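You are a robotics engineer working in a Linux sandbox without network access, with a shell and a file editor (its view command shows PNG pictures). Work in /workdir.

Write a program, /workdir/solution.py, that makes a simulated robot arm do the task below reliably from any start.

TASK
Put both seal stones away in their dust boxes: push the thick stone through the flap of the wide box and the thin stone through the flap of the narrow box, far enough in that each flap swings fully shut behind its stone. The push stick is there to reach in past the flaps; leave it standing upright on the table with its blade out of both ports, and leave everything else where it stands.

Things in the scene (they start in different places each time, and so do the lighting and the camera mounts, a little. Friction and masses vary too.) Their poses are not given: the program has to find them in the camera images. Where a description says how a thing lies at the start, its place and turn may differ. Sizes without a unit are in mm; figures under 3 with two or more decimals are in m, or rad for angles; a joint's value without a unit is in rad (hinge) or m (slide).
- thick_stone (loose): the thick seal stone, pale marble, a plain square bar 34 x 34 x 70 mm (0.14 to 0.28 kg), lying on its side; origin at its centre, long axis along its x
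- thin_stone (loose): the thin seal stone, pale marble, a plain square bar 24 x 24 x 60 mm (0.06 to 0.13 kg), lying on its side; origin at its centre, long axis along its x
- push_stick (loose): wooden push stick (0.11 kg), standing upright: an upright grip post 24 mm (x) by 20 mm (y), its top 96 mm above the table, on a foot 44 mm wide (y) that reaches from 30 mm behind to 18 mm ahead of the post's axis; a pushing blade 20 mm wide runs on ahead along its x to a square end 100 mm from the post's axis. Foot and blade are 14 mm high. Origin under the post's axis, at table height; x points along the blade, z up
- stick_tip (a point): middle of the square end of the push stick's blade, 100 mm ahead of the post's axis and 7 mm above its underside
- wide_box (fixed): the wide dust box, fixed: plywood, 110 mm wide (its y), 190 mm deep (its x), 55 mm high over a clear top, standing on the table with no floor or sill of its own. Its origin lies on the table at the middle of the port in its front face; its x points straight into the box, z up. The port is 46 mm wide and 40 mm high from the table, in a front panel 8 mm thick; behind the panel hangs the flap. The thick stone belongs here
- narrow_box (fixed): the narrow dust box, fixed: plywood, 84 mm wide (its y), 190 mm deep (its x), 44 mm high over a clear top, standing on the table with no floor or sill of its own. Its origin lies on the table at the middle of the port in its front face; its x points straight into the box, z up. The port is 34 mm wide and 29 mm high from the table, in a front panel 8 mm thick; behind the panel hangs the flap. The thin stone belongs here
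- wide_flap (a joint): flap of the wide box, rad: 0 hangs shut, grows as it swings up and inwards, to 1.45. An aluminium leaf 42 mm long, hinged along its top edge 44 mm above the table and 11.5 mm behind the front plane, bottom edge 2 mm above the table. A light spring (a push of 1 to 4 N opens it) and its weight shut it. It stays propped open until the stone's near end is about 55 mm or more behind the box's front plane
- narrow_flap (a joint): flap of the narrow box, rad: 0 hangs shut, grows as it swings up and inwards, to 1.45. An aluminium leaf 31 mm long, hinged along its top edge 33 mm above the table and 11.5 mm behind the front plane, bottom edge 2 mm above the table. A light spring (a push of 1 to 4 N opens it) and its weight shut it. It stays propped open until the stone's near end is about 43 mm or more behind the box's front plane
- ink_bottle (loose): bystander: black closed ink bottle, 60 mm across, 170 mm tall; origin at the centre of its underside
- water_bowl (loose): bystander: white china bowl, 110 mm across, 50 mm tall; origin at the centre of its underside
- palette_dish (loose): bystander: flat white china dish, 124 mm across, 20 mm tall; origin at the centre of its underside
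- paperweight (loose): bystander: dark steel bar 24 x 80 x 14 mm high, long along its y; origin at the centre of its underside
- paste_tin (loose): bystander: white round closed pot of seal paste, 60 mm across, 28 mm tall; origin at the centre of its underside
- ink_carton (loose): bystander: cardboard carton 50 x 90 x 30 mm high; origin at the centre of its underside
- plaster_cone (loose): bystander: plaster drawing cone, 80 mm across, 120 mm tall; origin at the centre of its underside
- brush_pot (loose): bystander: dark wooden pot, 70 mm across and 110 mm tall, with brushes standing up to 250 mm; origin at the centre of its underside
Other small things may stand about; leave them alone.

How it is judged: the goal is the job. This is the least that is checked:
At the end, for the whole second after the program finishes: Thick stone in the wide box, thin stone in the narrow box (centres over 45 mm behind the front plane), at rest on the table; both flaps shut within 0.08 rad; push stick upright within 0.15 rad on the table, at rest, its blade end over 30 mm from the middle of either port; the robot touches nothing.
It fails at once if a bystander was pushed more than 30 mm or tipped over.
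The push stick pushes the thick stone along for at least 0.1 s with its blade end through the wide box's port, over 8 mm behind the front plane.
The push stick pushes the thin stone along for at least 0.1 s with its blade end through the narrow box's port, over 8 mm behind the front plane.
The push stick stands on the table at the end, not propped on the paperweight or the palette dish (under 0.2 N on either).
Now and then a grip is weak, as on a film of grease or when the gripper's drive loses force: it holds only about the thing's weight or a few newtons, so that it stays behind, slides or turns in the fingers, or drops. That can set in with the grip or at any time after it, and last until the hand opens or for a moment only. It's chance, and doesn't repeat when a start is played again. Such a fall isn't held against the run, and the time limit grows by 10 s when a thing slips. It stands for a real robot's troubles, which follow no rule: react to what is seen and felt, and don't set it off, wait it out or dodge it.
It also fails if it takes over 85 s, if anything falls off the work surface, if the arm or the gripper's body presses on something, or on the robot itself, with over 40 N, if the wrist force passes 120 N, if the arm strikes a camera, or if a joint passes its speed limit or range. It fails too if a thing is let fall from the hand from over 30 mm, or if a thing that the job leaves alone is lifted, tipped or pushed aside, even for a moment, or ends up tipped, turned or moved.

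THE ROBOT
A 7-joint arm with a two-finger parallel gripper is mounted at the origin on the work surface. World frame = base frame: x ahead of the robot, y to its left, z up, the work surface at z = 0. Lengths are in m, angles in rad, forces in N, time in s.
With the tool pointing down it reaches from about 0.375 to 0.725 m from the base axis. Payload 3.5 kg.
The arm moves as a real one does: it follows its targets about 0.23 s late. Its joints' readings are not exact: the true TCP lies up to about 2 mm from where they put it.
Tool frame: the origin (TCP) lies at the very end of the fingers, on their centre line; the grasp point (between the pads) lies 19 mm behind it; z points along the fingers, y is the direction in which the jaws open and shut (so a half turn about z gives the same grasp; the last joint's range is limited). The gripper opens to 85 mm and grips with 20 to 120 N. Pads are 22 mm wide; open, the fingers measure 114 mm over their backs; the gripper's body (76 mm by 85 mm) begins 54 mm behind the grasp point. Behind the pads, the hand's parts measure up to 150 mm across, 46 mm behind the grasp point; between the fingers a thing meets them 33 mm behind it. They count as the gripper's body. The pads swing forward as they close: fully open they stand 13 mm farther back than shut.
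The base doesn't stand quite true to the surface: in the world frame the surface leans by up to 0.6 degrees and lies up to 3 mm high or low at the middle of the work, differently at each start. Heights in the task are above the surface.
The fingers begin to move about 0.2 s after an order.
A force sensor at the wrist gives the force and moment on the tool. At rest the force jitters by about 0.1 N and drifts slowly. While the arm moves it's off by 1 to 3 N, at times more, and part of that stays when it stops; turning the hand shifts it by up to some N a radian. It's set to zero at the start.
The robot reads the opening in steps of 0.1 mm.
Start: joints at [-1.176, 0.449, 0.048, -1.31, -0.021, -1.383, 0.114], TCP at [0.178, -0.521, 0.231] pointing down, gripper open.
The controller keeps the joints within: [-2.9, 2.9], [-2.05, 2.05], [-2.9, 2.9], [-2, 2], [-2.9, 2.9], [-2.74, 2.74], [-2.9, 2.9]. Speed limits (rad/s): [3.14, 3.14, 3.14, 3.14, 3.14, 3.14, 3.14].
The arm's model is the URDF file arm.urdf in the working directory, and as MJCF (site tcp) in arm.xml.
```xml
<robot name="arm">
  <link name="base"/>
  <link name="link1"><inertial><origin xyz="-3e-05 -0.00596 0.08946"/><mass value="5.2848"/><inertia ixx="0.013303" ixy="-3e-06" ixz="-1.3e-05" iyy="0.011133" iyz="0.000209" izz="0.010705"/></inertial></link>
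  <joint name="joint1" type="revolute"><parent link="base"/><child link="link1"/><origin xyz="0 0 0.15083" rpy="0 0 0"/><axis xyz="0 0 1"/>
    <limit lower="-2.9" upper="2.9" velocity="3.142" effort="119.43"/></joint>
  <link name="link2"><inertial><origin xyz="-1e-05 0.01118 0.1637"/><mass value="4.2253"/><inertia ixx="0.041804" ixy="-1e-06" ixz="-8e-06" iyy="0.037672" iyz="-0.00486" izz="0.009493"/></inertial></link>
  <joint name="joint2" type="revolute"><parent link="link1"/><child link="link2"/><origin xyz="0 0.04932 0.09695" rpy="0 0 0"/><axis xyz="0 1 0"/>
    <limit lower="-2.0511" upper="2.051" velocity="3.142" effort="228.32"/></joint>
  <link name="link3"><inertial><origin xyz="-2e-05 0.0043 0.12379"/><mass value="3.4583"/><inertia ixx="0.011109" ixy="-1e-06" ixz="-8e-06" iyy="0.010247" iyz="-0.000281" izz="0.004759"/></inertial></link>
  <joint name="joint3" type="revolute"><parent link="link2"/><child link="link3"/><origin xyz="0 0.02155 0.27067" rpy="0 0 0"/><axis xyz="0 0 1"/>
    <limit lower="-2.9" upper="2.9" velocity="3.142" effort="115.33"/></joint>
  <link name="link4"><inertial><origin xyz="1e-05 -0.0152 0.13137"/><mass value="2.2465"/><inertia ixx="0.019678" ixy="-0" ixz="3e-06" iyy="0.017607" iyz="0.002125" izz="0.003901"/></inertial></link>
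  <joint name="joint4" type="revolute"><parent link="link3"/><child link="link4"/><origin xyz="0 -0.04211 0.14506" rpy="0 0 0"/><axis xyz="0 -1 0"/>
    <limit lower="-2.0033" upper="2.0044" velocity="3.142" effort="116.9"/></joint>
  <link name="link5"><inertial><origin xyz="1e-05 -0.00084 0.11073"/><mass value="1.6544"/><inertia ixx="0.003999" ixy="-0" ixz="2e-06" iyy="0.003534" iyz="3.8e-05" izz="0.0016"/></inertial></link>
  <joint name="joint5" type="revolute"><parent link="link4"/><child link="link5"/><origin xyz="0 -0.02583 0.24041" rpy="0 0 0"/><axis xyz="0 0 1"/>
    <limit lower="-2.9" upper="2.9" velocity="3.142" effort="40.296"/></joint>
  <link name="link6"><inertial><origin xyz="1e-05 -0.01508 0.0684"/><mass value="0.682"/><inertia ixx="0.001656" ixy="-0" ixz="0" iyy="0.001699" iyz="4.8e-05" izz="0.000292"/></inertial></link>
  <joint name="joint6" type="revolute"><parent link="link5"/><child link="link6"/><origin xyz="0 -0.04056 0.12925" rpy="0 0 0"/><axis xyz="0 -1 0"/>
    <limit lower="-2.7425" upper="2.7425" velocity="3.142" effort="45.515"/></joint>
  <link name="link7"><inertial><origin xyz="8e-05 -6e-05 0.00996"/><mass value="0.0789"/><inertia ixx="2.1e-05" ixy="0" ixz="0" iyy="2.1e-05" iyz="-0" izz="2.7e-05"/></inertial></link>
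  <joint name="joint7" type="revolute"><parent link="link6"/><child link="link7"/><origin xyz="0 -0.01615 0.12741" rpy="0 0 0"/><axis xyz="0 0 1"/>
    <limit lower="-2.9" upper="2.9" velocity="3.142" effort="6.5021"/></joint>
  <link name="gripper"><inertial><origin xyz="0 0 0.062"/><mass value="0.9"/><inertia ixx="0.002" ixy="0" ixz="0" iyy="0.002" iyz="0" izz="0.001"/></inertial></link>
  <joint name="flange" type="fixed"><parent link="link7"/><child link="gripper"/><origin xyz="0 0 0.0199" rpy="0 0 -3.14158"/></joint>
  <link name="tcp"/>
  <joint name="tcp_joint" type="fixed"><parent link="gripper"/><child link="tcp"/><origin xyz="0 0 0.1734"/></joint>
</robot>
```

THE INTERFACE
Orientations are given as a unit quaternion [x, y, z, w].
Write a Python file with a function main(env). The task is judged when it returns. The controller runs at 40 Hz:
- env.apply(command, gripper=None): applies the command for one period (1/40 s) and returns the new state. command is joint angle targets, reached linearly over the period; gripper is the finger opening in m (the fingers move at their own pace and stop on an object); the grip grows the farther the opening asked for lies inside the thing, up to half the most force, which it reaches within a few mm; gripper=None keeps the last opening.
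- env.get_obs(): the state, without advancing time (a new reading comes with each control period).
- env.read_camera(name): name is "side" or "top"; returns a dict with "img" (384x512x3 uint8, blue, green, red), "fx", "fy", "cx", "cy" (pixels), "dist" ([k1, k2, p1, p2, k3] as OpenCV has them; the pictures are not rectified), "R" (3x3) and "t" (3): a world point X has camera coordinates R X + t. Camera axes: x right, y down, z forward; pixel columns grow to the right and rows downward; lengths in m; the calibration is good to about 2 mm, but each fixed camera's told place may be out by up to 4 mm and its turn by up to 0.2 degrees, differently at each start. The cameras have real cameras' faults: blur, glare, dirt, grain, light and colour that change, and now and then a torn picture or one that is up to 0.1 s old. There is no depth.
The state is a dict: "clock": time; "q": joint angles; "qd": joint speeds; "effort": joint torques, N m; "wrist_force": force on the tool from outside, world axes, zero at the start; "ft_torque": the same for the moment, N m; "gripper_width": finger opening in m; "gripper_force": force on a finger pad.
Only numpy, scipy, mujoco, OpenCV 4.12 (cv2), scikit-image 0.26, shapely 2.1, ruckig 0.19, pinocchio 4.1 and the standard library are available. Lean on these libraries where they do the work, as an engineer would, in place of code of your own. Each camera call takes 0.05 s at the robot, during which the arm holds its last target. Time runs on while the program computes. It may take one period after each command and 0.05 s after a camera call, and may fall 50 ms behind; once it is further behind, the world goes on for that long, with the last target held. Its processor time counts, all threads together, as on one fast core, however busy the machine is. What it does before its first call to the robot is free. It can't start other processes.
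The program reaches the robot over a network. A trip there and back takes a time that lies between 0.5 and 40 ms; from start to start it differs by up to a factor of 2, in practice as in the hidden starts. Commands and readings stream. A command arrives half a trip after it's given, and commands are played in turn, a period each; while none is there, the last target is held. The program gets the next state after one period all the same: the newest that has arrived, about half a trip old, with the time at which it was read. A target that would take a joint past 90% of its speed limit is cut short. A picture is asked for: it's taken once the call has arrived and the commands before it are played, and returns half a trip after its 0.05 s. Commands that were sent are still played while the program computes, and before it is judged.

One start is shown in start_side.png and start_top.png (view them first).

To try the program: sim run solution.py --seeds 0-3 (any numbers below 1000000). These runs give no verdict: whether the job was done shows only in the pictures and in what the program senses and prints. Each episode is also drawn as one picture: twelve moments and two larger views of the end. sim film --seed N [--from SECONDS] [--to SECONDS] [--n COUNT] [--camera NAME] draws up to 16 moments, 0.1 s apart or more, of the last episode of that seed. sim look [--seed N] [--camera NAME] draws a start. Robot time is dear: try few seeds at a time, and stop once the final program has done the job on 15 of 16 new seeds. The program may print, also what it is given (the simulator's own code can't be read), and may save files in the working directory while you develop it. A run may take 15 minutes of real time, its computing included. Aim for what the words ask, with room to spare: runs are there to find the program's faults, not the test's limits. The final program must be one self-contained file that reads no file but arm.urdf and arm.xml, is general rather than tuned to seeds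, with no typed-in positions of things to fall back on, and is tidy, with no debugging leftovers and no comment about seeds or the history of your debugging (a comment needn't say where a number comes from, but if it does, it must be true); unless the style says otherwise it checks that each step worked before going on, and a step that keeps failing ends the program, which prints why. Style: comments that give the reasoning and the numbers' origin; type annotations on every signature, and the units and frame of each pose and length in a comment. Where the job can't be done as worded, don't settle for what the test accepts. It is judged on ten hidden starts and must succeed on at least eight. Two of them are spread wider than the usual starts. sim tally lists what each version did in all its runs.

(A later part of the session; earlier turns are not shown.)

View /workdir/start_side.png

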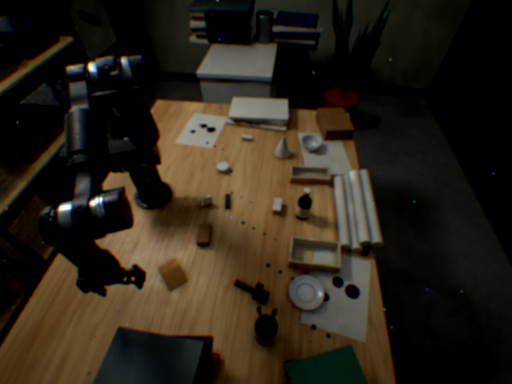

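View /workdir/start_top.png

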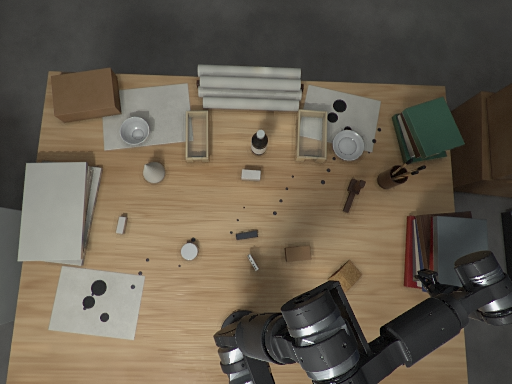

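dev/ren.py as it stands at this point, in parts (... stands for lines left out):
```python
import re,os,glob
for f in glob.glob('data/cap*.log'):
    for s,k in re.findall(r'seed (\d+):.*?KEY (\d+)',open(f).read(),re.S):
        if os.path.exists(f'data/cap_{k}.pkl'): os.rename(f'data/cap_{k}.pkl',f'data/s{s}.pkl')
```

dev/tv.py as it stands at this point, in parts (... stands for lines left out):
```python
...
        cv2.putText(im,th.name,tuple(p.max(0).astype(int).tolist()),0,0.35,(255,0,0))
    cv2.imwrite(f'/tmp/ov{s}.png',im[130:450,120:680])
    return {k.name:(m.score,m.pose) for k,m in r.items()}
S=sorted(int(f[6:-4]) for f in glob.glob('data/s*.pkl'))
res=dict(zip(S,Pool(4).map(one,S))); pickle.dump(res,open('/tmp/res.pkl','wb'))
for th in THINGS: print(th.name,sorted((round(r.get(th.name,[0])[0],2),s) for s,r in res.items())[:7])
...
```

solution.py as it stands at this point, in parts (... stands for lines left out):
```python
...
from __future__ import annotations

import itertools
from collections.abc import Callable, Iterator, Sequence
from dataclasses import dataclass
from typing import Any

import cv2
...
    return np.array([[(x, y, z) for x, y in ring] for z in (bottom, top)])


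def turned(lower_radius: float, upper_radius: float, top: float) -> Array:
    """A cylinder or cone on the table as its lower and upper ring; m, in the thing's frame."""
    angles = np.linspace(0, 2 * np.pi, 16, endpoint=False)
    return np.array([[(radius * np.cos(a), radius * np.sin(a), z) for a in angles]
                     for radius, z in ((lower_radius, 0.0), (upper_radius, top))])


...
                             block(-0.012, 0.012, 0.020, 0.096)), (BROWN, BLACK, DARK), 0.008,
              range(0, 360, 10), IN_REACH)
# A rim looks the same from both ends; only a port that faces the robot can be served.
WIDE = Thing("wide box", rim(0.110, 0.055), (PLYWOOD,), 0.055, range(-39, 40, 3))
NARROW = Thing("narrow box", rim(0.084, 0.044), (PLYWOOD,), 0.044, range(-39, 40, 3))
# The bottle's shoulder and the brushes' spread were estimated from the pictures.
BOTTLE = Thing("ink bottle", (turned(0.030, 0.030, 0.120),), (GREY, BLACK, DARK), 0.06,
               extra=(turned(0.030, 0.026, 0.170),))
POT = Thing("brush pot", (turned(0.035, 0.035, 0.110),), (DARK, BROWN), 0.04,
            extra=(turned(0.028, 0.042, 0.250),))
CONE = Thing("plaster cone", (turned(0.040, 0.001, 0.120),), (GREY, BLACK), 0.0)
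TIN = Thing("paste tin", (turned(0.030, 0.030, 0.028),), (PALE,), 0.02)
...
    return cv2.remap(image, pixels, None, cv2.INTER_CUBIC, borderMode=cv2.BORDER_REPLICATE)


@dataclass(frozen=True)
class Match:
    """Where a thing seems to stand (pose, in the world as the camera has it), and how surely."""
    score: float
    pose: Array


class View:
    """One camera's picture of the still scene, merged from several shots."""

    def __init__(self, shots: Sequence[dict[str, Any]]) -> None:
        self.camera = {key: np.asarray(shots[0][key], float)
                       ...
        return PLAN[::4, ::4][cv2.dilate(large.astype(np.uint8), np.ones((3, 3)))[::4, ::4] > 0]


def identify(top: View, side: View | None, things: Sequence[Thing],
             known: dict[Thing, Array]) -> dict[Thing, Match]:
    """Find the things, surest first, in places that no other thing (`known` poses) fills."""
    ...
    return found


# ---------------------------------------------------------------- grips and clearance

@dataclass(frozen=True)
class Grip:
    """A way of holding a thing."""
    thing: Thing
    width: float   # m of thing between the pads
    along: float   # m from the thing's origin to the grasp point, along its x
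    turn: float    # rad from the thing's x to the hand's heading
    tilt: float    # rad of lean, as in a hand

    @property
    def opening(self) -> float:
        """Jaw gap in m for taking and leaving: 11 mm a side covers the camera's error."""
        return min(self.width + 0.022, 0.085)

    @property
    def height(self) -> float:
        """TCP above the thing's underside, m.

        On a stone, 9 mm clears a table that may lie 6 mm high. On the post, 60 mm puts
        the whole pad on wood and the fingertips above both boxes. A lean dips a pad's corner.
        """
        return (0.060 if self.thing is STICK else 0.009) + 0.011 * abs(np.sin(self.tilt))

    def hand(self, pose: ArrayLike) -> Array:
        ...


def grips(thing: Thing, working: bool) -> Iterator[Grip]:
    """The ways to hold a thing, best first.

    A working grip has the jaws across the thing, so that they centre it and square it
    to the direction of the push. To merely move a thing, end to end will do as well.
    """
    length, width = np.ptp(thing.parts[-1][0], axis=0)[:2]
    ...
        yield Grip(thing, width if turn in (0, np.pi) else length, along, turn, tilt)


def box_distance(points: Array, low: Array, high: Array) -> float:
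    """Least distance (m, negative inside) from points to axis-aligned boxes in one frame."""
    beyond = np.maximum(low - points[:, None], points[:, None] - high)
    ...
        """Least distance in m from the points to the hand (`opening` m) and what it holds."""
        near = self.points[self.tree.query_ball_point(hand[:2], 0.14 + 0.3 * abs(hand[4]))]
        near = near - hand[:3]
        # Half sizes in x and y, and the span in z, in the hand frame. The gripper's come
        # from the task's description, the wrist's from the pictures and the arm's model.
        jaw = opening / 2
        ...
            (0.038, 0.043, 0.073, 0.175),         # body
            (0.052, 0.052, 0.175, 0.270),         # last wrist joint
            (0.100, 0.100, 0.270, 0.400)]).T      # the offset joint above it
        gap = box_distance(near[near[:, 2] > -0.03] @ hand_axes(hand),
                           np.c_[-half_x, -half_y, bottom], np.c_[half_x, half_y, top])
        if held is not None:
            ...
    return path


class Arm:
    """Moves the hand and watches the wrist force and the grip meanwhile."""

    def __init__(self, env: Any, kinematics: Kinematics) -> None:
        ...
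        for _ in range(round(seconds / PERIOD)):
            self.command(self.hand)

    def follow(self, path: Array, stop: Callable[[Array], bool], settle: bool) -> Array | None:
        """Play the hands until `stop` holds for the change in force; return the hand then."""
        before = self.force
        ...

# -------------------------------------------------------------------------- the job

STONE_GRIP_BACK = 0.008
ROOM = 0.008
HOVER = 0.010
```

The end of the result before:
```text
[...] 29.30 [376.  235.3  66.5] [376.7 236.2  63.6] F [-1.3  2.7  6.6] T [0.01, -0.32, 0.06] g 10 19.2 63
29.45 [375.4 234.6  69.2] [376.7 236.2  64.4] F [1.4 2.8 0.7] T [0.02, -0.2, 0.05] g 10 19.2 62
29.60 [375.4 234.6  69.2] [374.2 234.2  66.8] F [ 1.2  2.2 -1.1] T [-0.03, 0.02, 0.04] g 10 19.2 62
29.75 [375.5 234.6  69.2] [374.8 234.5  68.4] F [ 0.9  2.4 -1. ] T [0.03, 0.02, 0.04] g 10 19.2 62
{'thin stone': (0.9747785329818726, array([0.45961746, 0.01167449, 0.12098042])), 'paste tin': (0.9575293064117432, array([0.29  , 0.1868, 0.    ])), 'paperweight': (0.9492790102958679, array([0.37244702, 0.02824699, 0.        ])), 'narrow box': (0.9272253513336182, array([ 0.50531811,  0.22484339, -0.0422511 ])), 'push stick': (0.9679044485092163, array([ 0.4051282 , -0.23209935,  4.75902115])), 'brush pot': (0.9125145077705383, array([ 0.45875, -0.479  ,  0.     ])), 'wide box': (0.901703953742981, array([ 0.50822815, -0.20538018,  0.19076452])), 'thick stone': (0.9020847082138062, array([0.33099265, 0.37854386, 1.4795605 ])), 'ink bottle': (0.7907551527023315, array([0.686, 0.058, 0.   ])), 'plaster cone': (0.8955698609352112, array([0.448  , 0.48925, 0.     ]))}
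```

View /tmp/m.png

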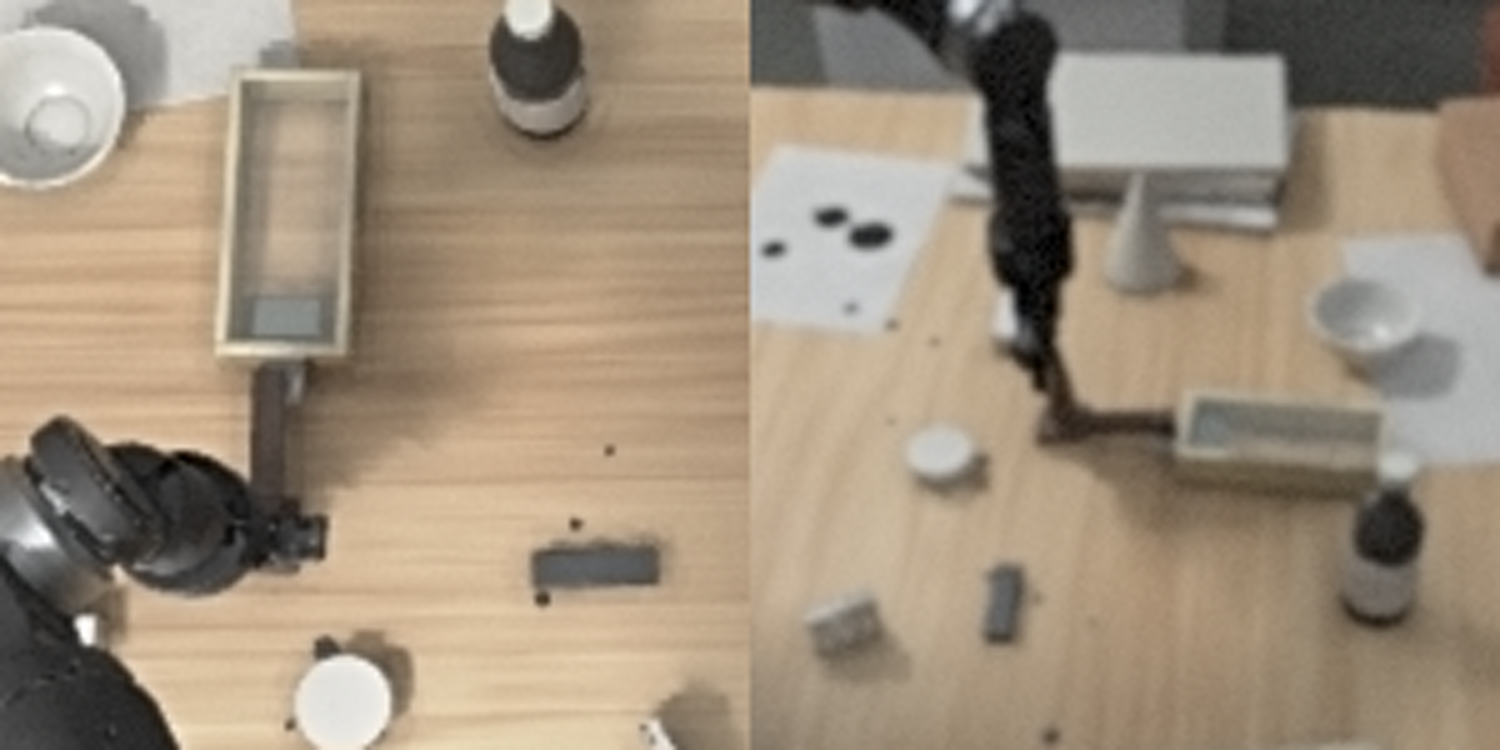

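```bash
cd /workdir; cat > dev/ed.py <<'E'
class Ed:
    def __init__(s,f='/workdir/solution.py'): s.f=f; s.s=open(f).read()
    def rep(s,a,b):
        assert s.s.count(a)==1,(s.s.count(a),a)
        s.s=s.s.replace(a,b)
    def between(s,a,b,new):
        i=s.s.index(a); j=s.s.index(b,i) if b else len(s.s)
        s.s=s.s[:i]+new+s.s[j:]
    def save(s): open(s.f,'w').write(s.s)
E
cat > /tmp/e.py <<'E'
import sys; sys.path.insert(0,'dev')
from ed import Ed
e=Ed()
e.rep('''def turned(lower_radius: float, upper_radius: float, top: float) -> Array:
    """A cylinder or cone on the table as its''','''def turned(lower_radius: float, upper_radius: float, top: float, bottom: float = 0.0) -> Array:
    """An upright cylinder or cone as its''')
e.rep("((lower_radius, 0.0),","((lower_radius, bottom),")
e.rep("turned(0.030, 0.026, 0.170)","turned(0.030, 0.020, 0.170, 0.125)")
e.rep("turned(0.028, 0.042, 0.250)","turned(0.035, 0.042, 0.250, 0.110)")
e.rep("0.055, range(-39, 40, 3))","0.055, range(-39, 40, 3),\n             extra=(block(0, 0.190, 0.110, 0.055),))")
e.rep("0.044, range(-39, 40, 3))","0.044, range(-39, 40, 3),\n               extra=(block(0, 0.190, 0.084, 0.044),))")
e.rep("(GREY, BLACK, DARK), 0.06","(GREY, BLACK), 0.06")
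e.rep("from collections.abc","from collections import Counter\nfrom collections.abc")
e.rep("from typing import Any","from enum import Enum, auto\nfrom typing import Any")
e.between("def identify(","# ---------------------------------------------------------------- grips",'''def assign(top: View, claims: Sequence[tuple[Thing, Match]],
           known: dict[Thing, Array]) -> dict[Thing, Match]:
    """Grant the claims, surest first, to places that no other thing (`known` poses) fills."""
    found: dict[Thing, Match] = {}
    filled = shapely.union_all([thing.footprint(pose) for thing, pose in known.items()])
    for thing, match in sorted(claims, key=lambda claim: -claim[1].score):
        footprint = thing.footprint(match.pose)
        # Things may touch, so 5 mm of overlap is put down to the fit.
        if thing not in found and not footprint.buffer(-0.005).intersects(filled):
            found[thing] = top.polish(thing, match.pose)
            filled = filled.union(footprint)
    return found


def find_all(top: View, side: View) -> dict[Thing, Array]:
    """Poses of all the modelled things, in the world as the top camera has it."""
    claims = []
    for thing in THINGS:
        for match in top.search(thing):
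            if thing in TALL:
                # From above, a blot or a lid passes for a tall thing; from the side it
                # can't. One 3 mm lattice just covers the two cameras' disagreement.
                aside = max(side.fit(thing, match.pose, tone, (0.003,), blur=1.5).score
                            for tone in thing.tones)
                match = Match((match.score + aside) / 2, match.pose)
            claims.append((thing, match))
    found = assign(top, claims, {})
    for thing in (WIDE, NARROW, *MOVABLE):
        if thing not in found or found[thing].score < POOR_MATCH:
            raise GiveUp(f"the {thing.name} is not to be seen")
    return {thing: match.pose for thing, match in found.items()}


def unexplained(view: View, poses: dict[Thing, Array]) -> Array:
    """World (x, y) of the clutter over 7 pixels (a shadow) from all things at `poses`."""
    points = view.clutter()
    known = shapely.union_all([
        shapely.MultiPoint(view.project(placed(pose, part.reshape(-1, 3)))).convex_hull
        for thing, pose in poses.items() for part in thing.parts + thing.extra]).buffer(7)
    pixels = view.project(np.c_[points, np.full(len(points), 0.02)])
    return points[~shapely.contains_xy(known, pixels)]


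def flap_greyness(view: View, box: Array) -> float:
    """How much greyer it is behind the port of the box at pose `box` than before the box.

    A raised flap covers the wood there, from 12 to over 40 mm in; a shut one does not.
    """
    def grey(xs: Array, ys: Array, z: float) -> float:
        patch = np.stack(np.meshgrid(xs, ys, z), -1)[:, :, 0]   # m, box frame
        return float(np.median(sample(view.toned(GREY), view.project(placed(box, patch)))))

    return (grey(np.linspace(0.020, 0.034, 5), np.linspace(-0.009, 0.009, 6), 0.03)
            - grey(np.linspace(-0.07, -0.015, 12), np.linspace(-0.08, 0.08, 30), 0.0))


''')
e.rep('''11 mm a side covers the camera's error."""
        return min(self.width + 0.022, 0.085)''','''12 mm a side covers the camera's error."""
        return min(self.width + 0.024, 0.085)

    @property
    def lead(self) -> float:
        """How far the pads (22 mm wide) stand out from the grasp point, away from the lean, m."""
        return 0.011 * np.cos(self.tilt) + 0.019 * abs(np.sin(self.tilt))''')
e.rep("On a stone, 9 mm clears","On a stone, 10 mm clears")
e.rep("else 0.009) +","else 0.010) +")
e.between("    to the direction of the push.","def box_distance",'''    to the direction of the push. A stone is held 6 mm behind its middle, so that it goes
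    far enough under the flap to stay there, and the hand may not lean over the box.
    To merely move a thing, a grip from end to end will do as well.
    """
    length, width = np.ptp(thing.parts[-1][0], axis=0)[:2]
    feeding = working and thing is not STICK
    turns = (0, np.pi) if working else (0, np.pi, np.pi / 2, -np.pi / 2)
    for tilt, turn in itertools.product((0, -0.25, 0.25, -0.5, 0.5), turns):
        if not (feeding and tilt * np.cos(turn) > 0):
            yield Grip(thing, width if turn in (0, np.pi) else length,
                       -0.006 if feeding else 0.0, turn, tilt)


''')
e.rep('"""The ways to hold a thing, best first.','"""The ways to hold a thing.')
e.between("        # Half sizes in x and y","        gap = box_distance(near[",'''        # Half sizes in x and y, and the span in z; m, hand frame. Fingertips, body and the
        # linkages' span are from the task; the rest is estimated from pictures and model.
        jaw = opening / 2
        half_x, half_y, bottom, top = np.array([
            (0.012, jaw + 0.0145, 0.0, 0.050),    # fingertips
            (0.016, jaw + 0.0325, 0.050, 0.080),  # their linkages
            (0.016, 0.069, 0.080, 0.125),         # knuckles
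            (0.038, 0.043, 0.073, 0.175),         # body
            (0.052, 0.052, 0.175, 0.270),         # last wrist joint
            (0.100, 0.100, 0.270, 0.400)]).T      # the offset joint above it
''')
e.between("    def follow(","    def line(",'''    def follow(self, path: Array, stop: Callable[[], bool], settle: bool) -> Array | None:
        """Play the hands. If `stop` comes true, break off and return the actual hand."""
        # The arm runs 0.23 s late, so the end of its move is watched for 0.3 s more.
        for hand in itertools.chain(path, [path[-1]] * (12 if settle else 0)):
            self.command(hand)
            if self.held is not None and not self.has_load():
                raise Setback(f"the {self.held.thing.name} slipped")
            if stop():
                return self.actual
        return None

    def travel(self, path: Array, settle: bool = True) -> None:
        """Play a path through free space; 15 N is far above the moving sensor's error."""
        limit = np.linalg.norm(self.force) + 15
        stopped = self.follow(path, lambda: np.linalg.norm(self.force) > limit, settle)
        if stopped is not None:
            for hand in np.linspace(self.hand, stopped, 5)[1:]:
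                self.command(hand)
            raise Setback("the hand met something on its way")

''')
e.between("    def feel(","    def take(",'''    def feel(self, goal: Array, speed: float, limit: float) -> Touch | None:
        """Move straight for the goal at `speed` m/s, and stop if `limit` N resist."""
        way = (goal - self.hand)[:3] / np.linalg.norm((goal - self.hand)[:3])
        force, moment = self.force, np.array(self.state["ft_torque"])
        hand = self.follow(self.line(goal, speed), lambda: (force - self.force) @ way > limit, True)
        if hand is None:
            return None
        touch = Touch(hand, self.force - force, self.state["ft_torque"] - moment)
        # The target has run on ahead. Take it back, and 1.5 mm more to unwind the servos.
        self.command(hand - np.pad(0.0015 * way, (0, 3)))
        self.wait(0.25)
        return touch

''')
e.rep("class Arm:\n",'''@dataclass(frozen=True)
class Touch:
    """A contact: the actual hand, and the force (N) and moment (N m) it made, in world axes."""
    hand: Array
    force: Array
    moment: Array


class Arm:
''')
e.between("STONE_GRIP_BACK = ",None,'''ROOM = 0.008       # m of clearance that covers the camera's usual error
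UNEVEN = 0.010     # m between two places' heights: 0.6 degrees over 0.75 m, and the arm's 2 mm
FLAP_OPEN = 0.12   # rise in flap_greyness over the empty box


class Stage(Enum):
    """How far a stone has come."""
    LOOSE = auto()
    SEATED = auto()   # its nose is in the port
    HOME = auto()


@dataclass(eq=False)
class Delivery:
    """One stone and its box."""
    stone: Thing
    box: Thing
    length: float      # m, of the stone
    thickness: float   # m, of the stone
    depth: float       # m behind the front plane that its near end is pushed to
    port: Array        # pose of the box in the world as the arm has it
    stage: Stage = Stage.LOOSE
    tail: float = -0.045   # m, x of the seated stone's near end in the box's frame

    def at(self, x: float, y: float = 0.0) -> Array:
        """The world pose of a place given in m in the box's frame."""
        return compose(self.port, [x, y, 0])

    def step(self, x: float, y: float = 0.0) -> Array:
        """The change in a hand for a move given in m in the box's frame."""
        return np.pad((self.at(x, y) - self.port)[:2], (0, 4))

    def stone_run(self) -> list[Array]:
        """The stone's world poses with its nose 14 mm before the port, and fed half in."""
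        return [self.at(-0.014 - self.length / 2), self.at(-0.007)]

    def stick_run(self) -> list[Array]:
        """The stick's world poses with its tip 10 mm or more behind the stone, and fully in.

        The first is also where it is left: at least 46 mm from the port, for 30 asked.
        """
        return [self.at(tip - BLADE) for tip in (min(self.tail - 0.010, -0.046), self.depth)]


@dataclass(frozen=True)
class Plan:
    """A grip, the hand that takes it, the hands along each run, and the least clearance (m)."""
    grip: Grip
    pick: Array
    runs: list[list[Array]]
    clearance: float


class Job:
    """What is known of the table, and the steps that change it."""

    def __init__(self, env: Any) -> None:
        self.env = env
        self.kinematics = Kinematics()
        self.arm = Arm(env, self.kinematics)
        self.first_view, side = self.view("top", 5), self.view("side", 3)
        self.first_poses = find_all(self.first_view, side)
        self.poses = dict(self.first_poses)   # in the world as the top camera has it
        # The flaps need 55 and 43 mm; at 82 mm the stick's foot would meet the box.
        self.deliveries = [Delivery(THICK, WIDE, 0.070, 0.034, 0.071, self.poses[WIDE]),
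                           Delivery(THIN, NARROW, 0.060, 0.024, 0.065, self.poses[NARROW])]
        # Unmodelled things are taken as 60 mm high, which is more than bowl, dish or carton.
        clutter = unexplained(self.first_view, self.poses)
        self.clutter = Obstacles(np.c_[clutter, np.full(len(clutter), 0.06)])
        # World (x, y) where nothing is set down. The carton may show only from the side.
        self.not_bare = np.vstack([clutter, unexplained(side, self.poses)])
        self.refuge = self.arm.hand   # hand at which the load can be set down after a setback
        self.moved: Counter[Thing] = Counter()
        self.doing = "looking"

    @property
    def offset(self) -> Array:
        """What to add to a pose from the top camera to get the arm's, as found at the ports."""
        return np.mean([d.port - self.poses[d.box] for d in self.deliveries], 0)

    # ---- seeing

    def view(self, camera: str, shots: int) -> View:
        """A merged picture from the camera."""
        return View([self.env.read_camera(camera) for _ in range(shots)])

    def look_from(self, azimuths: Sequence[float], then: Array) -> View:
        """The top view, with the arm at the azimuth (rad) least off its way to pose `then`."""
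        now, later = (np.arctan2(place[1], place[0]) for place in (self.arm.hand, then))
        azimuth = min(azimuths, key=lambda a: abs(a - now) + abs(a - later))
        twist = np.clip(self.arm.hand[3] - now, -2, 2)
        # Drawn in and low, the arm hides least.
        hand = np.array([0.42 * np.cos(azimuth), 0.42 * np.sin(azimuth), 0.18, azimuth + twist, 0, 0])
        if self.obstacles().clearance(hand, self.arm.opening) < 0.04:
            hand[2] = 0.28   # above the brushes
        self.go(hand)
        return self.view("top", 5)

    def flap_is_open(self, delivery: Delivery, top: View) -> bool:
        """Whether the flap lies raised under the box's clear top."""
        box = self.poses[delivery.box]
        return flap_greyness(top, box) - flap_greyness(self.first_view, box) > FLAP_OPEN

    def sight_seated(self, delivery: Delivery, top: View) -> Array | None:
        """If the stone is seen seated, note it and return its pose in the box's frame."""
        box, half = self.poses[delivery.box], delivery.length / 2
        match = max((top.polish(delivery.stone, compose(box, [tail + half, 0, 0]), up_to=0.025 - half)
                     for tail in (-0.032, -0.046, -0.060)), key=lambda match: match.score)
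        x, y, yaw = seen = relative(box, match.pose)
        # A tail of over 52 mm would leave the stick too little room to land behind it.
        if match.score < POOR_MATCH or x - half < -0.052 or abs(y) > 0.009 or abs(yaw) > 0.25:
            return None
        delivery.stage, delivery.tail = Stage.SEATED, x - half
        self.poses[delivery.stone] = match.pose
        return seen

    def survey(self) -> None:
        """Swing the arm clear of the table, and see afresh how things stand."""
        top = self.look_from((-1.35, 1.35), self.arm.hand)
        sought = [STICK]
        for delivery in self.deliveries:
            if not self.flap_is_open(delivery, top):
                if delivery.stage is Stage.HOME:
                    continue
            elif self.sight_seated(delivery, top) is not None or delivery.stage is not Stage.LOOSE:
                delivery.stage = Stage.SEATED   # if unseen, it is pushed part of the way
                continue
            delivery.stage = Stage.LOOSE
            sought.append(delivery.stone)

        def is_real(thing: Thing, match: Match) -> bool:
            """A match that the first view held too is scenery, unless the thing began there."""
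            before = max(self.first_view.fit(thing, match.pose, tone, (0.0003,)).score
                         for tone in thing.tones)
            return (match.score > before + 0.25
                    or thing.footprint(match.pose).intersects(thing.footprint(self.first_poses[thing])))

        claims = [(thing, match) for thing in sought for match in top.search(thing)
                  if match.score > POOR_MATCH and is_real(thing, match)]
        found = assign(top, claims, {thing: pose for thing, pose in self.poses.items()
                                     if thing in MOVABLE and thing not in sought})
        self.poses.update({thing: match.pose for thing, match in found.items()})
        for thing in sought:
            if thing not in found:
                raise Setback(f"the {thing.name} is not to be seen standing as it should")

    # ---- planning

    def obstacles(self, *without: Thing) -> Obstacles:
        """The modelled things but those named, in the world as the arm has it."""
        return Obstacles(np.vstack([placed(pose + self.offset, SURFACE[thing])
                                    for thing, pose in self.poses.items() if thing not in without]))

    def plan(self, thing: Thing, runs: Sequence[Sequence[Array]], working: bool = True,
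             moved: Sequence[Thing] = ()) -> Plan | None:
        """The roomiest reachable way to take the thing and bring it through the runs' poses.

        The things in `moved` are imagined out of the way; if the thing itself is among
        them, it is imagined free to be taken in any way.
        """
        at_pick = self.obstacles(thing, *moved)
        # At work, meeting the boxes and the seated stones is the point.
        meant = [WIDE, NARROW] + [d.stone for d in self.deliveries if d.stage is not Stage.LOOSE]
        on_run = self.obstacles(thing, *moved, *(meant if working else []))
        options = []
        for grip in grips(thing, working):
            hands = [[grip.hand(pose) for pose in run] for run in runs]
            run_gap = min(on_run.clearance(hand, grip.opening, grip) for run in hands
                          for hand in np.linspace(run[0], run[-1], 2 * len(run) - 1))
            for flip in (0,) if thing is STICK else (0, np.pi):   # a stone's ends are alike
                pick = grip.hand(self.poses[thing] + self.offset + [0, 0, flip])
                gap = min(run_gap, np.inf if thing in moved else at_pick.clearance(pick, grip.opening))
                # Room counts up to 14 mm. Then comes an upright hand, jaws with slack, a short turn.
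                merit = (min(gap, 0.014) - 0.008 * abs(grip.tilt) - 0.05 * grip.width
                         - 0.0003 * (abs(wrap(pick[3] - hands[0][0][3])) + abs(wrap(hands[0][0][3]))))
                options.append((merit, grip, hands[0][0] if thing in moved else pick, hands, gap))
        for _, grip, pick, hands, gap in sorted(options, key=lambda option: -option[0]):
            posed = list(itertools.takewhile(bool, map(self.kinematics.posture, [[pick], *hands])))
            if len(posed) == 1 + len(hands):
                return Plan(grip, posed[0][0], posed[1:], gap)
        return None

    def plan_removal(self, thing: Thing) -> Plan | None:
        """A way to move the thing to the nearest bare place where it is in nobody's way."""
        here = self.poses[thing]
        others = self.obstacles(thing)
        used = cKDTree(np.vstack([self.not_bare, others.points[:, :2]]))
        # The hand reaches 70 mm to each side of the ports' lanes and of what it must yet take.
        needed = cKDTree([d.at(x)[:2] for d in self.deliveries for x in np.linspace(-0.07, 0, 4)]
                         + [self.poses[other][:2] for other in MOVABLE if other is not thing])
        sole = SURFACE[thing][SURFACE[thing][:, 2] == 0]
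        places = np.array([(radius * np.cos(azimuth), radius * np.sin(azimuth), yaw)
                           for radius in np.arange(0.44, 0.69, 0.02)
                           for azimuth in np.arange(-0.9, 0.91, 0.04)
                           for yaw in np.radians((0, -45, 45, -90, 90))])
        outlines = placed(places[:, None], sole[::2])[..., :2]
        free = used.query(outlines, distance_upper_bound=0.05)[0].min(1).clip(max=0.05)
        aside = needed.query(outlines)[0].min(1) > 0.075
        cost = np.hypot(*(places - here)[:, :2].T) + 0.03 * np.abs(places[:, 2]) - 10 * free
        upright, best = next(grips(thing, True)), None
        roomy = (places[i] + self.offset for i in np.argsort(cost) if aside[i] and free[i] > 0.02
                 and others.clearance(upright.hand(places[i] + self.offset), upright.opening) > 0.02)
        for place in itertools.islice(roomy, 10):
            plan = self.plan(thing, [[place]], working=False)
            if plan is not None and plan.clearance > (best.clearance + 0.001 if best else 0.002):
                best = plan
                if plan.clearance >= ROOM:
                    break
        return best

    def route(self, goal: Array) -> Array:
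        """The lowest clear path of hands to the goal: a load that slips then has least to fall."""
        held, start = self.arm.held, self.arm.hand
        solids = self.obstacles(*([held.thing] if held else []))
        opening = held.width if held else self.arm.opening
        gaps = [solids.clearance(hand, opening, held) for hand in (start, goal)]
        # 42 mm clears the 30 mm carton even if it went unseen.
        lowest = max(start[2], goal[2], held.height + 0.042 if held else 0.075)

        def passes(hand: Array) -> bool:
            """Keep 20 mm clear, except in a funnel over each end, where there may be less."""
            away = [np.hypot(*(hand - end)[:2]) + 0.05 * abs(hand[3] - end[3]) for end in (start, goal)]
            need = min(0.02, *(min(gap, ROOM) - 0.004 + 0.2 * far for gap, far in zip(gaps, away)))
            return (solids.clearance(hand, opening, held) >= need
                    and (min(away) < 0.03 or self.clutter.clearance(hand, opening, held) > 0.012))

        routes = itertools.product((0, 0.015, 0.035, 0.055, 0.08, 0.11, 0.16, 0.2, 0.24),
                                   (0, -0.06, 0.06, -0.12, -0.18))
        for rise, bulge in sorted(routes, key=lambda route: route[0] + 0.3 * abs(route[1])):
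            path = hop(start, goal, lowest + rise, bulge, 0.35 if held else 0.7)
            if (all(map(passes, path[::8])) and all(map(self.kinematics.reaches, path[::4]))
                    and all(map(passes, path[1::2]))):
                return path
        raise Setback("there is no clear way for the hand")

    # ---- handling

    def go(self, goal: Array) -> None:
        """Bring the hand to the goal by a clear route."""
        self.arm.travel(self.route(goal))

    def pick(self, plan: Plan) -> None:
        """Take the thing, and draw it out if a slip has left it in a port."""
        arm, thing = self.arm, plan.grip.thing
        if plan.grip.opening != arm.opening:   # first get the fingers from round what they left
            arm.shift(raised(arm.hand, 0.0))
        arm.opening = plan.grip.opening
        self.go(plan.pick)
        self.refuge = plan.pick
        arm.take(plan.grip)
        for delivery in self.deliveries:
            x, y, _ = relative(self.poses[delivery.box], placed(self.poses[thing], SURFACE[thing])).T
            reach = x[np.abs(y) < 0.025].max(initial=-1.0)
            if reach > -0.005:
                arm.shift(raised(arm.hand, 0.002))
                arm.shift(arm.hand + delivery.step(-reach - 0.014), 0.08, settle=True)

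    def touch_down(self) -> Touch:
        """Lower the load until it rests; at 18 mm/s the arm's lag adds only about 15 N."""
        arm = self.arm
        touch = arm.feel(raised(arm.hand, arm.held.height - UNEVEN - 0.003 - arm.hand[2]), 0.018, 3.0)
        if touch is None:
            raise Setback(f"the {arm.held.thing.name} did not meet the table")
        return touch

    def is_on_table(self, touch: Touch) -> bool:
        """Whether the load came to rest as low as it stood when it was taken."""
        return touch.hand[2] < self.arm.held.height + UNEVEN

    def remove(self, plan: Plan) -> None:
        """Carry a thing to bare table."""
        thing, place = plan.grip.thing, plan.runs[0][0]
        pose = compose(place[[0, 1, 3]], relative(plan.grip.hand((0, 0, 0))[[0, 1, 3]], np.zeros(3)))
        self.doing = f"moving the {thing.name} aside"
        self.pick(plan)
        self.go(raised(place, 0.036))   # feel from above the carton's height
        if not self.is_on_table(self.touch_down()):
            self.not_bare = np.vstack([self.not_bare, placed(pose, SURFACE[thing])[:, :2]])
            raise Setback(f"the {thing.name} came to rest above the table")
        self.arm.release()
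        self.poses[thing] = pose - self.offset
        self.moved[thing] += 1
        if plan.grip.turn not in (0, np.pi):   # held end to end, it was not centred sideways
            self.survey()

    def feed(self, delivery: Delivery) -> None:
        """Slide the held stone into its port until the fingers meet the front panel.

        That touch tells the arm where the panel is. An earlier one is the stone's nose on
        a jamb, and the moment about the wrist tells on which.
        """
        arm, grip = self.arm, self.arm.held
        ahead, left = delivery.step(1), delivery.step(0, 1)
        level = arm.hand[2]
        for _ in range(5):
            home = arm.hand + ((grip.hand(delivery.at(-grip.along - grip.lead)) - arm.hand) @ ahead) * ahead
            # 14 mm allows for the camera's error; 8 N is twice what a flap takes.
            touch = arm.feel(home + 0.014 * ahead, 0.02, 8.0)
            if touch is None:
                raise Setback(f"the fingers did not meet the {delivery.box.name}")
            beyond = (touch.hand - home) @ ahead
            if beyond > -0.014:
                delivery.port = delivery.at(beyond)
                arm.shift(raised(home + (beyond - 0.002) * ahead, -0.002), settle=True)
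                return
            # The sensor sits about 0.19 m behind the TCP, going by the moments of touches.
            lever = delivery.length / 2 - grip.along + 0.17 * abs(np.sin(grip.tilt))
            struck_left = touch.moment[2] - lever * (touch.force @ left[:3]) > 0
            sidestep = -0.005 if struck_left else 0.005   # half the smaller port's play
            delivery.port = delivery.at(0, sidestep)
            back = home + (beyond - 0.005) * ahead
            arm.shift(back)
            arm.shift(back + sidestep * left, settle=True)
        raise Setback(f"the {grip.thing.name} does not enter its port")

    def seat(self, delivery: Delivery, plan: Plan) -> None:
        """Seat a stone, and learn from its picture how camera and arm disagree."""
        arm, believed = self.arm, delivery.port
        self.doing = f"seating the {delivery.stone.name}"
        self.pick(plan)
        entry = plan.runs[0][0]
        self.go(raised(entry, UNEVEN + 0.004))
        self.refuge = entry
        touch = self.touch_down()
        if not self.is_on_table(touch):
            raise Setback(f"the {delivery.stone.name} has shifted in the fingers")
        # Half way between the table and the lintel, which is 5 or 6 mm above the stone.
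        arm.shift(raised(entry, touch.hand[2] + 0.0025 - entry[2]), settle=True)
        try:
            self.feed(delivery)
        except Setback:
            delivery.port = believed   # a stone askew in the fingers says nothing of the port
            raise
        arm.release()
        self.poses[delivery.stone] = delivery.stone_run()[1] - self.offset
        arm.shift(raised(arm.hand + delivery.step(-0.016), 0.012))
        loose = [d for d in self.deliveries if d.stage is Stage.LOOSE and d is not delivery]
        bearing = np.arctan2(delivery.port[1], delivery.port[0])
        top = self.look_from((bearing - 0.6, bearing + 0.6), self.poses[loose[0].stone if loose else STICK])
        seen = self.sight_seated(delivery, top)
        if seen is None:
            raise Setback(f"the {delivery.stone.name} is not seated in its port")
        # The stone lies on the line the arm fed it along; its visible half shows where that is.
        delivery.port = delivery.at(0, -compose(seen, [-0.02, 0, 0])[1])
        for other in loose:
            other.port = self.poses[other.box] + delivery.port - self.poses[delivery.box]

    def push(self, delivery: Delivery, start: Array, end: Array) -> None:
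        """Land the held stick behind the stone, push from hand `start` to `end`, and draw back."""
        arm = self.arm
        self.doing = f"pushing the {delivery.stone.name}"
        self.go(raised(start, delivery.thickness + 0.006))
        touch = self.touch_down()
        if not self.is_on_table(touch):   # the blade may have come down on the stone's tail
            start = start + delivery.step(-0.008)
            arm.shift(raised(start, touch.hand[2] + 0.004 - start[2]), settle=True)
            touch = self.touch_down()
            if not self.is_on_table(touch):
                raise Setback("the push stick has shifted in the fingers, or rests on something")
        self.refuge = start
        # Pushing near the stone's top keeps the flap from tipping its nose up.
        lift = touch.hand[2] + delivery.thickness / 4 - start[2]
        arm.shift(raised(start, lift), settle=True)
        try:
            # Flap (4 N) and friction (3 N) together stay well under 12 N.
            arm.feel(raised(end, lift), 0.04, 12.0)
        finally:
            short = (end - arm.actual) @ delivery.step(1)
            if short < 0.025:   # deep enough that the flap may be shut; the survey has the last word
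                delivery.stage = Stage.HOME
                self.poses[delivery.stone] = delivery.at(delivery.depth + delivery.length / 2) - self.offset
        if short > 0.010:
            raise Setback(f"the {delivery.stone.name} jammed {short * 1000:.0f} mm short")
        arm.shift(raised(start, lift), 0.1, settle=True)

    def push_all(self, deliveries: Sequence[Delivery], plan: Plan) -> None:
        """Push the seated stones home, stand the stick before the last port, and check."""
        self.doing = "taking the push stick"
        self.pick(plan)
        for delivery, (start, end) in zip(deliveries, plan.runs):
            self.push(delivery, start, end)
        self.touch_down()
        self.arm.release()
        self.poses[STICK] = deliveries[-1].stick_run()[0] - self.offset
        self.survey()
        for delivery in deliveries:
            if delivery.stage is not Stage.HOME:
                raise Setback(f"the flap of the {delivery.box.name} is still open")

    def recover(self) -> None:
        """Empty the hand after a setback, without dropping anything, and look again."""
        arm = self.arm
        if arm.held is not None:
            arm.wait(0.3)
            thing = arm.held.thing
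            if arm.has_load():
                over = raised(self.refuge, arm.hand[2] - self.refuge[2])
                if np.allclose(arm.hand[3:], over[3:]):   # still in line with it, maybe in a port
                    arm.shift(over, 0.06, settle=True)
                else:
                    self.go(raised(self.refuge, 0.04))
                # 16 N presses a stick that has turned in the fingers flat again.
                arm.feel(raised(self.refuge, -UNEVEN), 0.02, 16.0)
            arm.release()
            arm.shift(raised(arm.hand, max(0.13 - arm.hand[2], 0.01)))   # above the stick's post
        self.survey()

    # ---- the order of work

    def choose(self, tasks: Sequence[tuple[Thing, list[list[Array]]]]) -> Plan | None:
        """The plan for one of the (thing, runs) tasks, or None after making room for one."""
        plans = [plan for task in tasks if (plan := self.plan(*task))]
        for plan in plans:
            if plan.clearance >= ROOM:
                return plan
        best = max(plans, key=lambda plan: plan.clearance, default=None)
        worthwhile = min(max(best.clearance + 0.003, 0.002), ROOM) if best else 0.002
        free = [d.stone for d in self.deliveries if d.stage is Stage.LOOSE] + [STICK]
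        free = [thing for thing in free if self.moved[thing] < 2]
        for count in range(1, len(free) + 1):
            for group, task in itertools.product(itertools.combinations(free, count), tasks):
                plan = self.plan(*task, moved=group)
                if plan is not None and plan.clearance >= worthwhile:
                    if removal := next(filter(None, map(self.plan_removal, group)), None):
                        self.remove(removal)
                        return None
        if best is None or best.clearance < 0.002:
            raise GiveUp(f"the hand has no room to work with the {tasks[0][0].name}")
        return best

    def advance(self) -> bool:
        """Do the next step; False once there is none."""
        def nearness(thing: Thing, to: Array) -> float:
            return float(np.hypot(*(self.poses[thing][:2] - to[:2])))

        loose = {d.stone: d for d in self.deliveries if d.stage is Stage.LOOSE}
        seated = sorted((d for d in self.deliveries if d.stage is Stage.SEATED),
                        key=lambda d: nearness(d.box, self.poses[STICK]))
        tip = compose(self.poses[STICK], [BLADE, 0, 0])
        if loose:
            stones = sorted(loose, key=lambda stone: nearness(stone, self.arm.hand))
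            if plan := self.choose([(stone, [loose[stone].stone_run()]) for stone in stones]):
                self.seat(loose[plan.grip.thing], plan)
        elif seated:
            if plan := self.choose([(STICK, [d.stick_run() for d in seated])]):
                self.push_all(seated, plan)
        elif min(nearness(WIDE, tip), nearness(NARROW, tip)) < 0.036 or self.is_in_box(tip):
            if not (plan := self.plan_removal(STICK)) or self.moved[STICK] > 3:
                raise GiveUp("there is no place for the push stick away from the ports")
            self.remove(plan)
            self.survey()
        else:
            return False
        return True

    def is_in_box(self, place: Array) -> bool:
        """Whether the place (a pose, as the camera has it) lies behind either port."""
        inside = (relative(self.poses[box], place) for box in (WIDE, NARROW))
        return any(x > 0 and abs(y) < 0.04 for x, y, _ in inside)

    def run(self) -> None:
        """Work until the job is done, or one step has gone wrong four times."""
        setbacks: Counter[str] = Counter()
        upset = False
        while True:
            try:
                if upset:
                    self.recover()
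                    upset = False
                if not self.advance():
                    return
            except Setback as setback:
                print(f"Setback while {self.doing}: {setback}.")
                upset = True
                setbacks[self.doing] += 1
                if setbacks[self.doing] == 4:
                    raise GiveUp(f"{self.doing} keeps failing") from setback


def main(env: Any) -> None:
    """Do the job and say how it ended."""
    cv2.setNumThreads(1)   # the processor time of all threads counts
    try:
        Job(env).run()
    except GiveUp as reason:
        print(f"Stopped: {reason}.")
    else:
        print("Done: both stones are in, both flaps look shut, and the stick stands clear.")
''')
e.rep('''        if plan.grip.opening != arm.opening:   # first get the fingers from round what they left
            arm.shift(raised(arm.hand, 0.0))
''','')
e.rep('''        self.poses[thing] = pose - self.offset
''','''        self.arm.shift(raised(self.arm.hand, 0.045), 0.3)   # off it before the jaws move again
        self.poses[thing] = pose - self.offset
''')
e.rep("        level = arm.hand[2]\n","")
e.rep("            thing = arm.held.thing\n","")
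e.save()
E
python /tmp/e.py
cat >> dev/logtail.py <<'E'
def _trace(cls,name,fmt):
    f=getattr(cls,name)
    def g(*a,**k):
        r=f(*a,**k); print(name,fmt(r,*a)); return r
    setattr(cls,name,g)
_trace(Job,'pick',lambda r,s,p:f'{s.doing} turn {p.grip.turn:.1f} tilt {p.grip.tilt} clear {p.clearance*1e3:.0f} elbow {p.pick[5]} {p.runs[0][0][5]}')
_trace(Job,'feed',lambda r,s,d:relative(s.poses[d.box],d.port)[:2]*1e3)
_trace(Job,'sight_seated',lambda r,s,d,t:(r,round(flap_greyness(t,s.poses[d.box])-flap_greyness(s.first_view,s.poses[d.box]),2)))
_trace(Job,'flap_is_open',lambda r,s,d,t:round(flap_greyness(t,s.poses[d.box])-flap_greyness(s.first_view,s.poses[d.box]),2))
_trace(Job,'survey',lambda r,s:([d.stage.name for d in s.deliveries],min((relative(s.poses[b],compose(s.poses[STICK],[.1,0,0])) for b in (WIDE,NARROW)),key=lambda p:abs(p[1]))))
E
cat > dev/dry.py <<'E'
"""Planning dry run on stored pictures with an ideal arm (no robot time)."""
import sys,pickle,glob,time,traceback; sys.path.insert(0,'.')
import solution as S
from solution import *
from multiprocessing import Pool
cv2.setNumThreads(1)
class Env:
    def __init__(s,d): s.d=d; s.q=np.array([-1.176,.449,.048,-1.31,-.021,-1.383,.114]); s.g=.085; s.t=0; s.i=0; s.v=0
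    def get_obs(s): return dict(q=s.q,clock=s.t,wrist_force=np.zeros(3),ft_torque=np.zeros(3),gripper_width=s.g+.009,gripper_force=60)
    def apply(s,q,g): s.v=max(s.v,abs(q-s.q).max()*40); s.q=q; s.g=g; s.t+=.025; return s.get_obs()
    def read_camera(s,n): s.i+=1; s.t+=.06; l=s.d.get(n,s.d['top']); return l[s.i%len(l)]
class J(Job):
    def touch_down(s):
        a=s.arm; a.shift(raised(a.hand,a.held.height-a.hand[2]),.018,True); a.wait(.25); return Touch(a.hand,0,0)
    def feed(s,d):
        a=s.arm;g=a.held;ah=d.step(1); a.shift(a.hand+((g.hand(d.at(-g.along-g.lead))-a.hand)@ah)*ah,.02,True); a.wait(.7)
    def sight_seated(s,d,t): d.stage=Stage.SEATED; d.tail=-.007-d.length/2; return np.zeros(3)
    def survey(s): s.look_from((-1.35,1.35),s.arm.hand)
    def pick(s,p):
        s.notes.append(f"{s.doing.split()[0][:4]}-{p.grip.thing.name[:5]}({p.grip.turn:.1f},{p.grip.tilt},c{p.clearance*1e3:.0f})"); s.minc=min(s.minc,p.clearance); super().pick(p)
def one(s):
    e=Env(pickle.load(open(f'data/s{s}.pkl','rb'))); t=time.process_time(); err=''; J.notes=[]; J.minc=1; j=J
    try:
        j=J(e)
        while j.advance(): pass
    except (Setback,GiveUp) as x: err=f'FAIL {getattr(j,"doing","")}: {x} '+str([f.name for f in traceback.extract_tb(x.__traceback__)][2:])
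    return s,e.t,time.process_time()-t,e.v,j.minc,J.notes,err
if __name__=='__main__':
    seeds=list(map(int,sys.argv[1:])) or sorted(int(f[6:-4]) for f in glob.glob('data/s*.pkl'))
    R=Pool(4).map(one,seeds)
    for r in R:
        if r[6] or r[4]<.008 or len(r[5])>4 or len(R)<10: print(r[0],'%.0fs cpu %.1f v %.1f'%r[1:4],*r[5],r[6])
    print(np.percentile([r[1:4] for r in R],[50,90,100],axis=0).round(2),Counter(len(r[5]) for r in R),sum(bool(r[6]) for r in R),'of',len(R))
E
OMP_NUM_THREADS=1 python dev/dry.py
```

```text
11 26s cpu 2.7 v 2.0 seat-thick(0.0,0,c34) seat-thin (0.0,0,c1000) FAIL seating the thin stone: the hand has no room to work with the push stick ['choose']
102 26s cpu 2.6 v 1.9 seat-thick(0.0,0,c17) seat-thin (0.0,0,c44) FAIL seating the thin stone: the hand has no room to work with the push stick ['choose']
108 69s cpu 2.7 v 2.0 movi-thick(0.0,0,c27) seat-thin (0.0,0,c33) movi-push (0.0,0,c56) seat-thick(0.0,0,c31) taki-push (0.0,0,c58) 
115 26s cpu 3.4 v 1.9 seat-thin (0.0,-0.25,c22) seat-thick(0.0,0,c89) FAIL seating the thick stone: the hand has no room to work with the push stick ['choose']
121 28s cpu 2.2 v 2.9 seat-thick(0.0,-0.25,c16) seat-thin (0.0,0,c68) FAIL seating the thin stone: the hand has no room to work with the push stick ['choose']
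148 27s cpu 2.5 v 1.8 seat-thin (0.0,0,c60) seat-thick(0.0,0,c36) FAIL seating the thick stone: the hand has no room to work with the push stick ['choose']
151 27s cpu 2.8 v 2.0 seat-thin (0.0,0,c25) seat-thick(0.0,0,c43) FAIL seating the thick stone: the hand has no room to work with the push stick ['choose']
155 68s cpu 3.4 v 2.0 movi-thick(0.0,0,c16) seat-thin (0.0,0,c29) movi-push (0.0,0,c50) seat-thick(0.0,0,c54) taki-push (0.0,0,c73) 
176 54s cpu 3.1 v 2.5 seat-thick(0.0,0,c32) seat-thin (0.0,-0.5,c8) taki-push (0.0,-0.25,c12) 
178 15s cpu 3.5 v 1.5 seat-thick(0.0,0,c93) movi-push (0.0,0,c64) FAIL moving the push stick aside: there is no clear way for the hand ['choose', 'remove', 'pick', 'pick', 'go', 'route']
189 26s cpu 1.8 v 2.0 seat-thin (0.0,0,c17) seat-thick(0.0,0,c59) FAIL seating the thick stone: the hand has no room to work with the push stick ['choose']
201 27s cpu 1.7 v 1.8 seat-thick(0.0,0,c23) seat-thin (0.0,0,c64) FAIL seating the thin stone: the hand has no room to work with the push stick ['choose']
[[53.28  2.82  1.99]
 [62.03  3.55  2.12]
 [68.88  4.37  6.56]] Counter({3: 106, 4: 24, 2: 9, 5: 2}) 9 of 141
```

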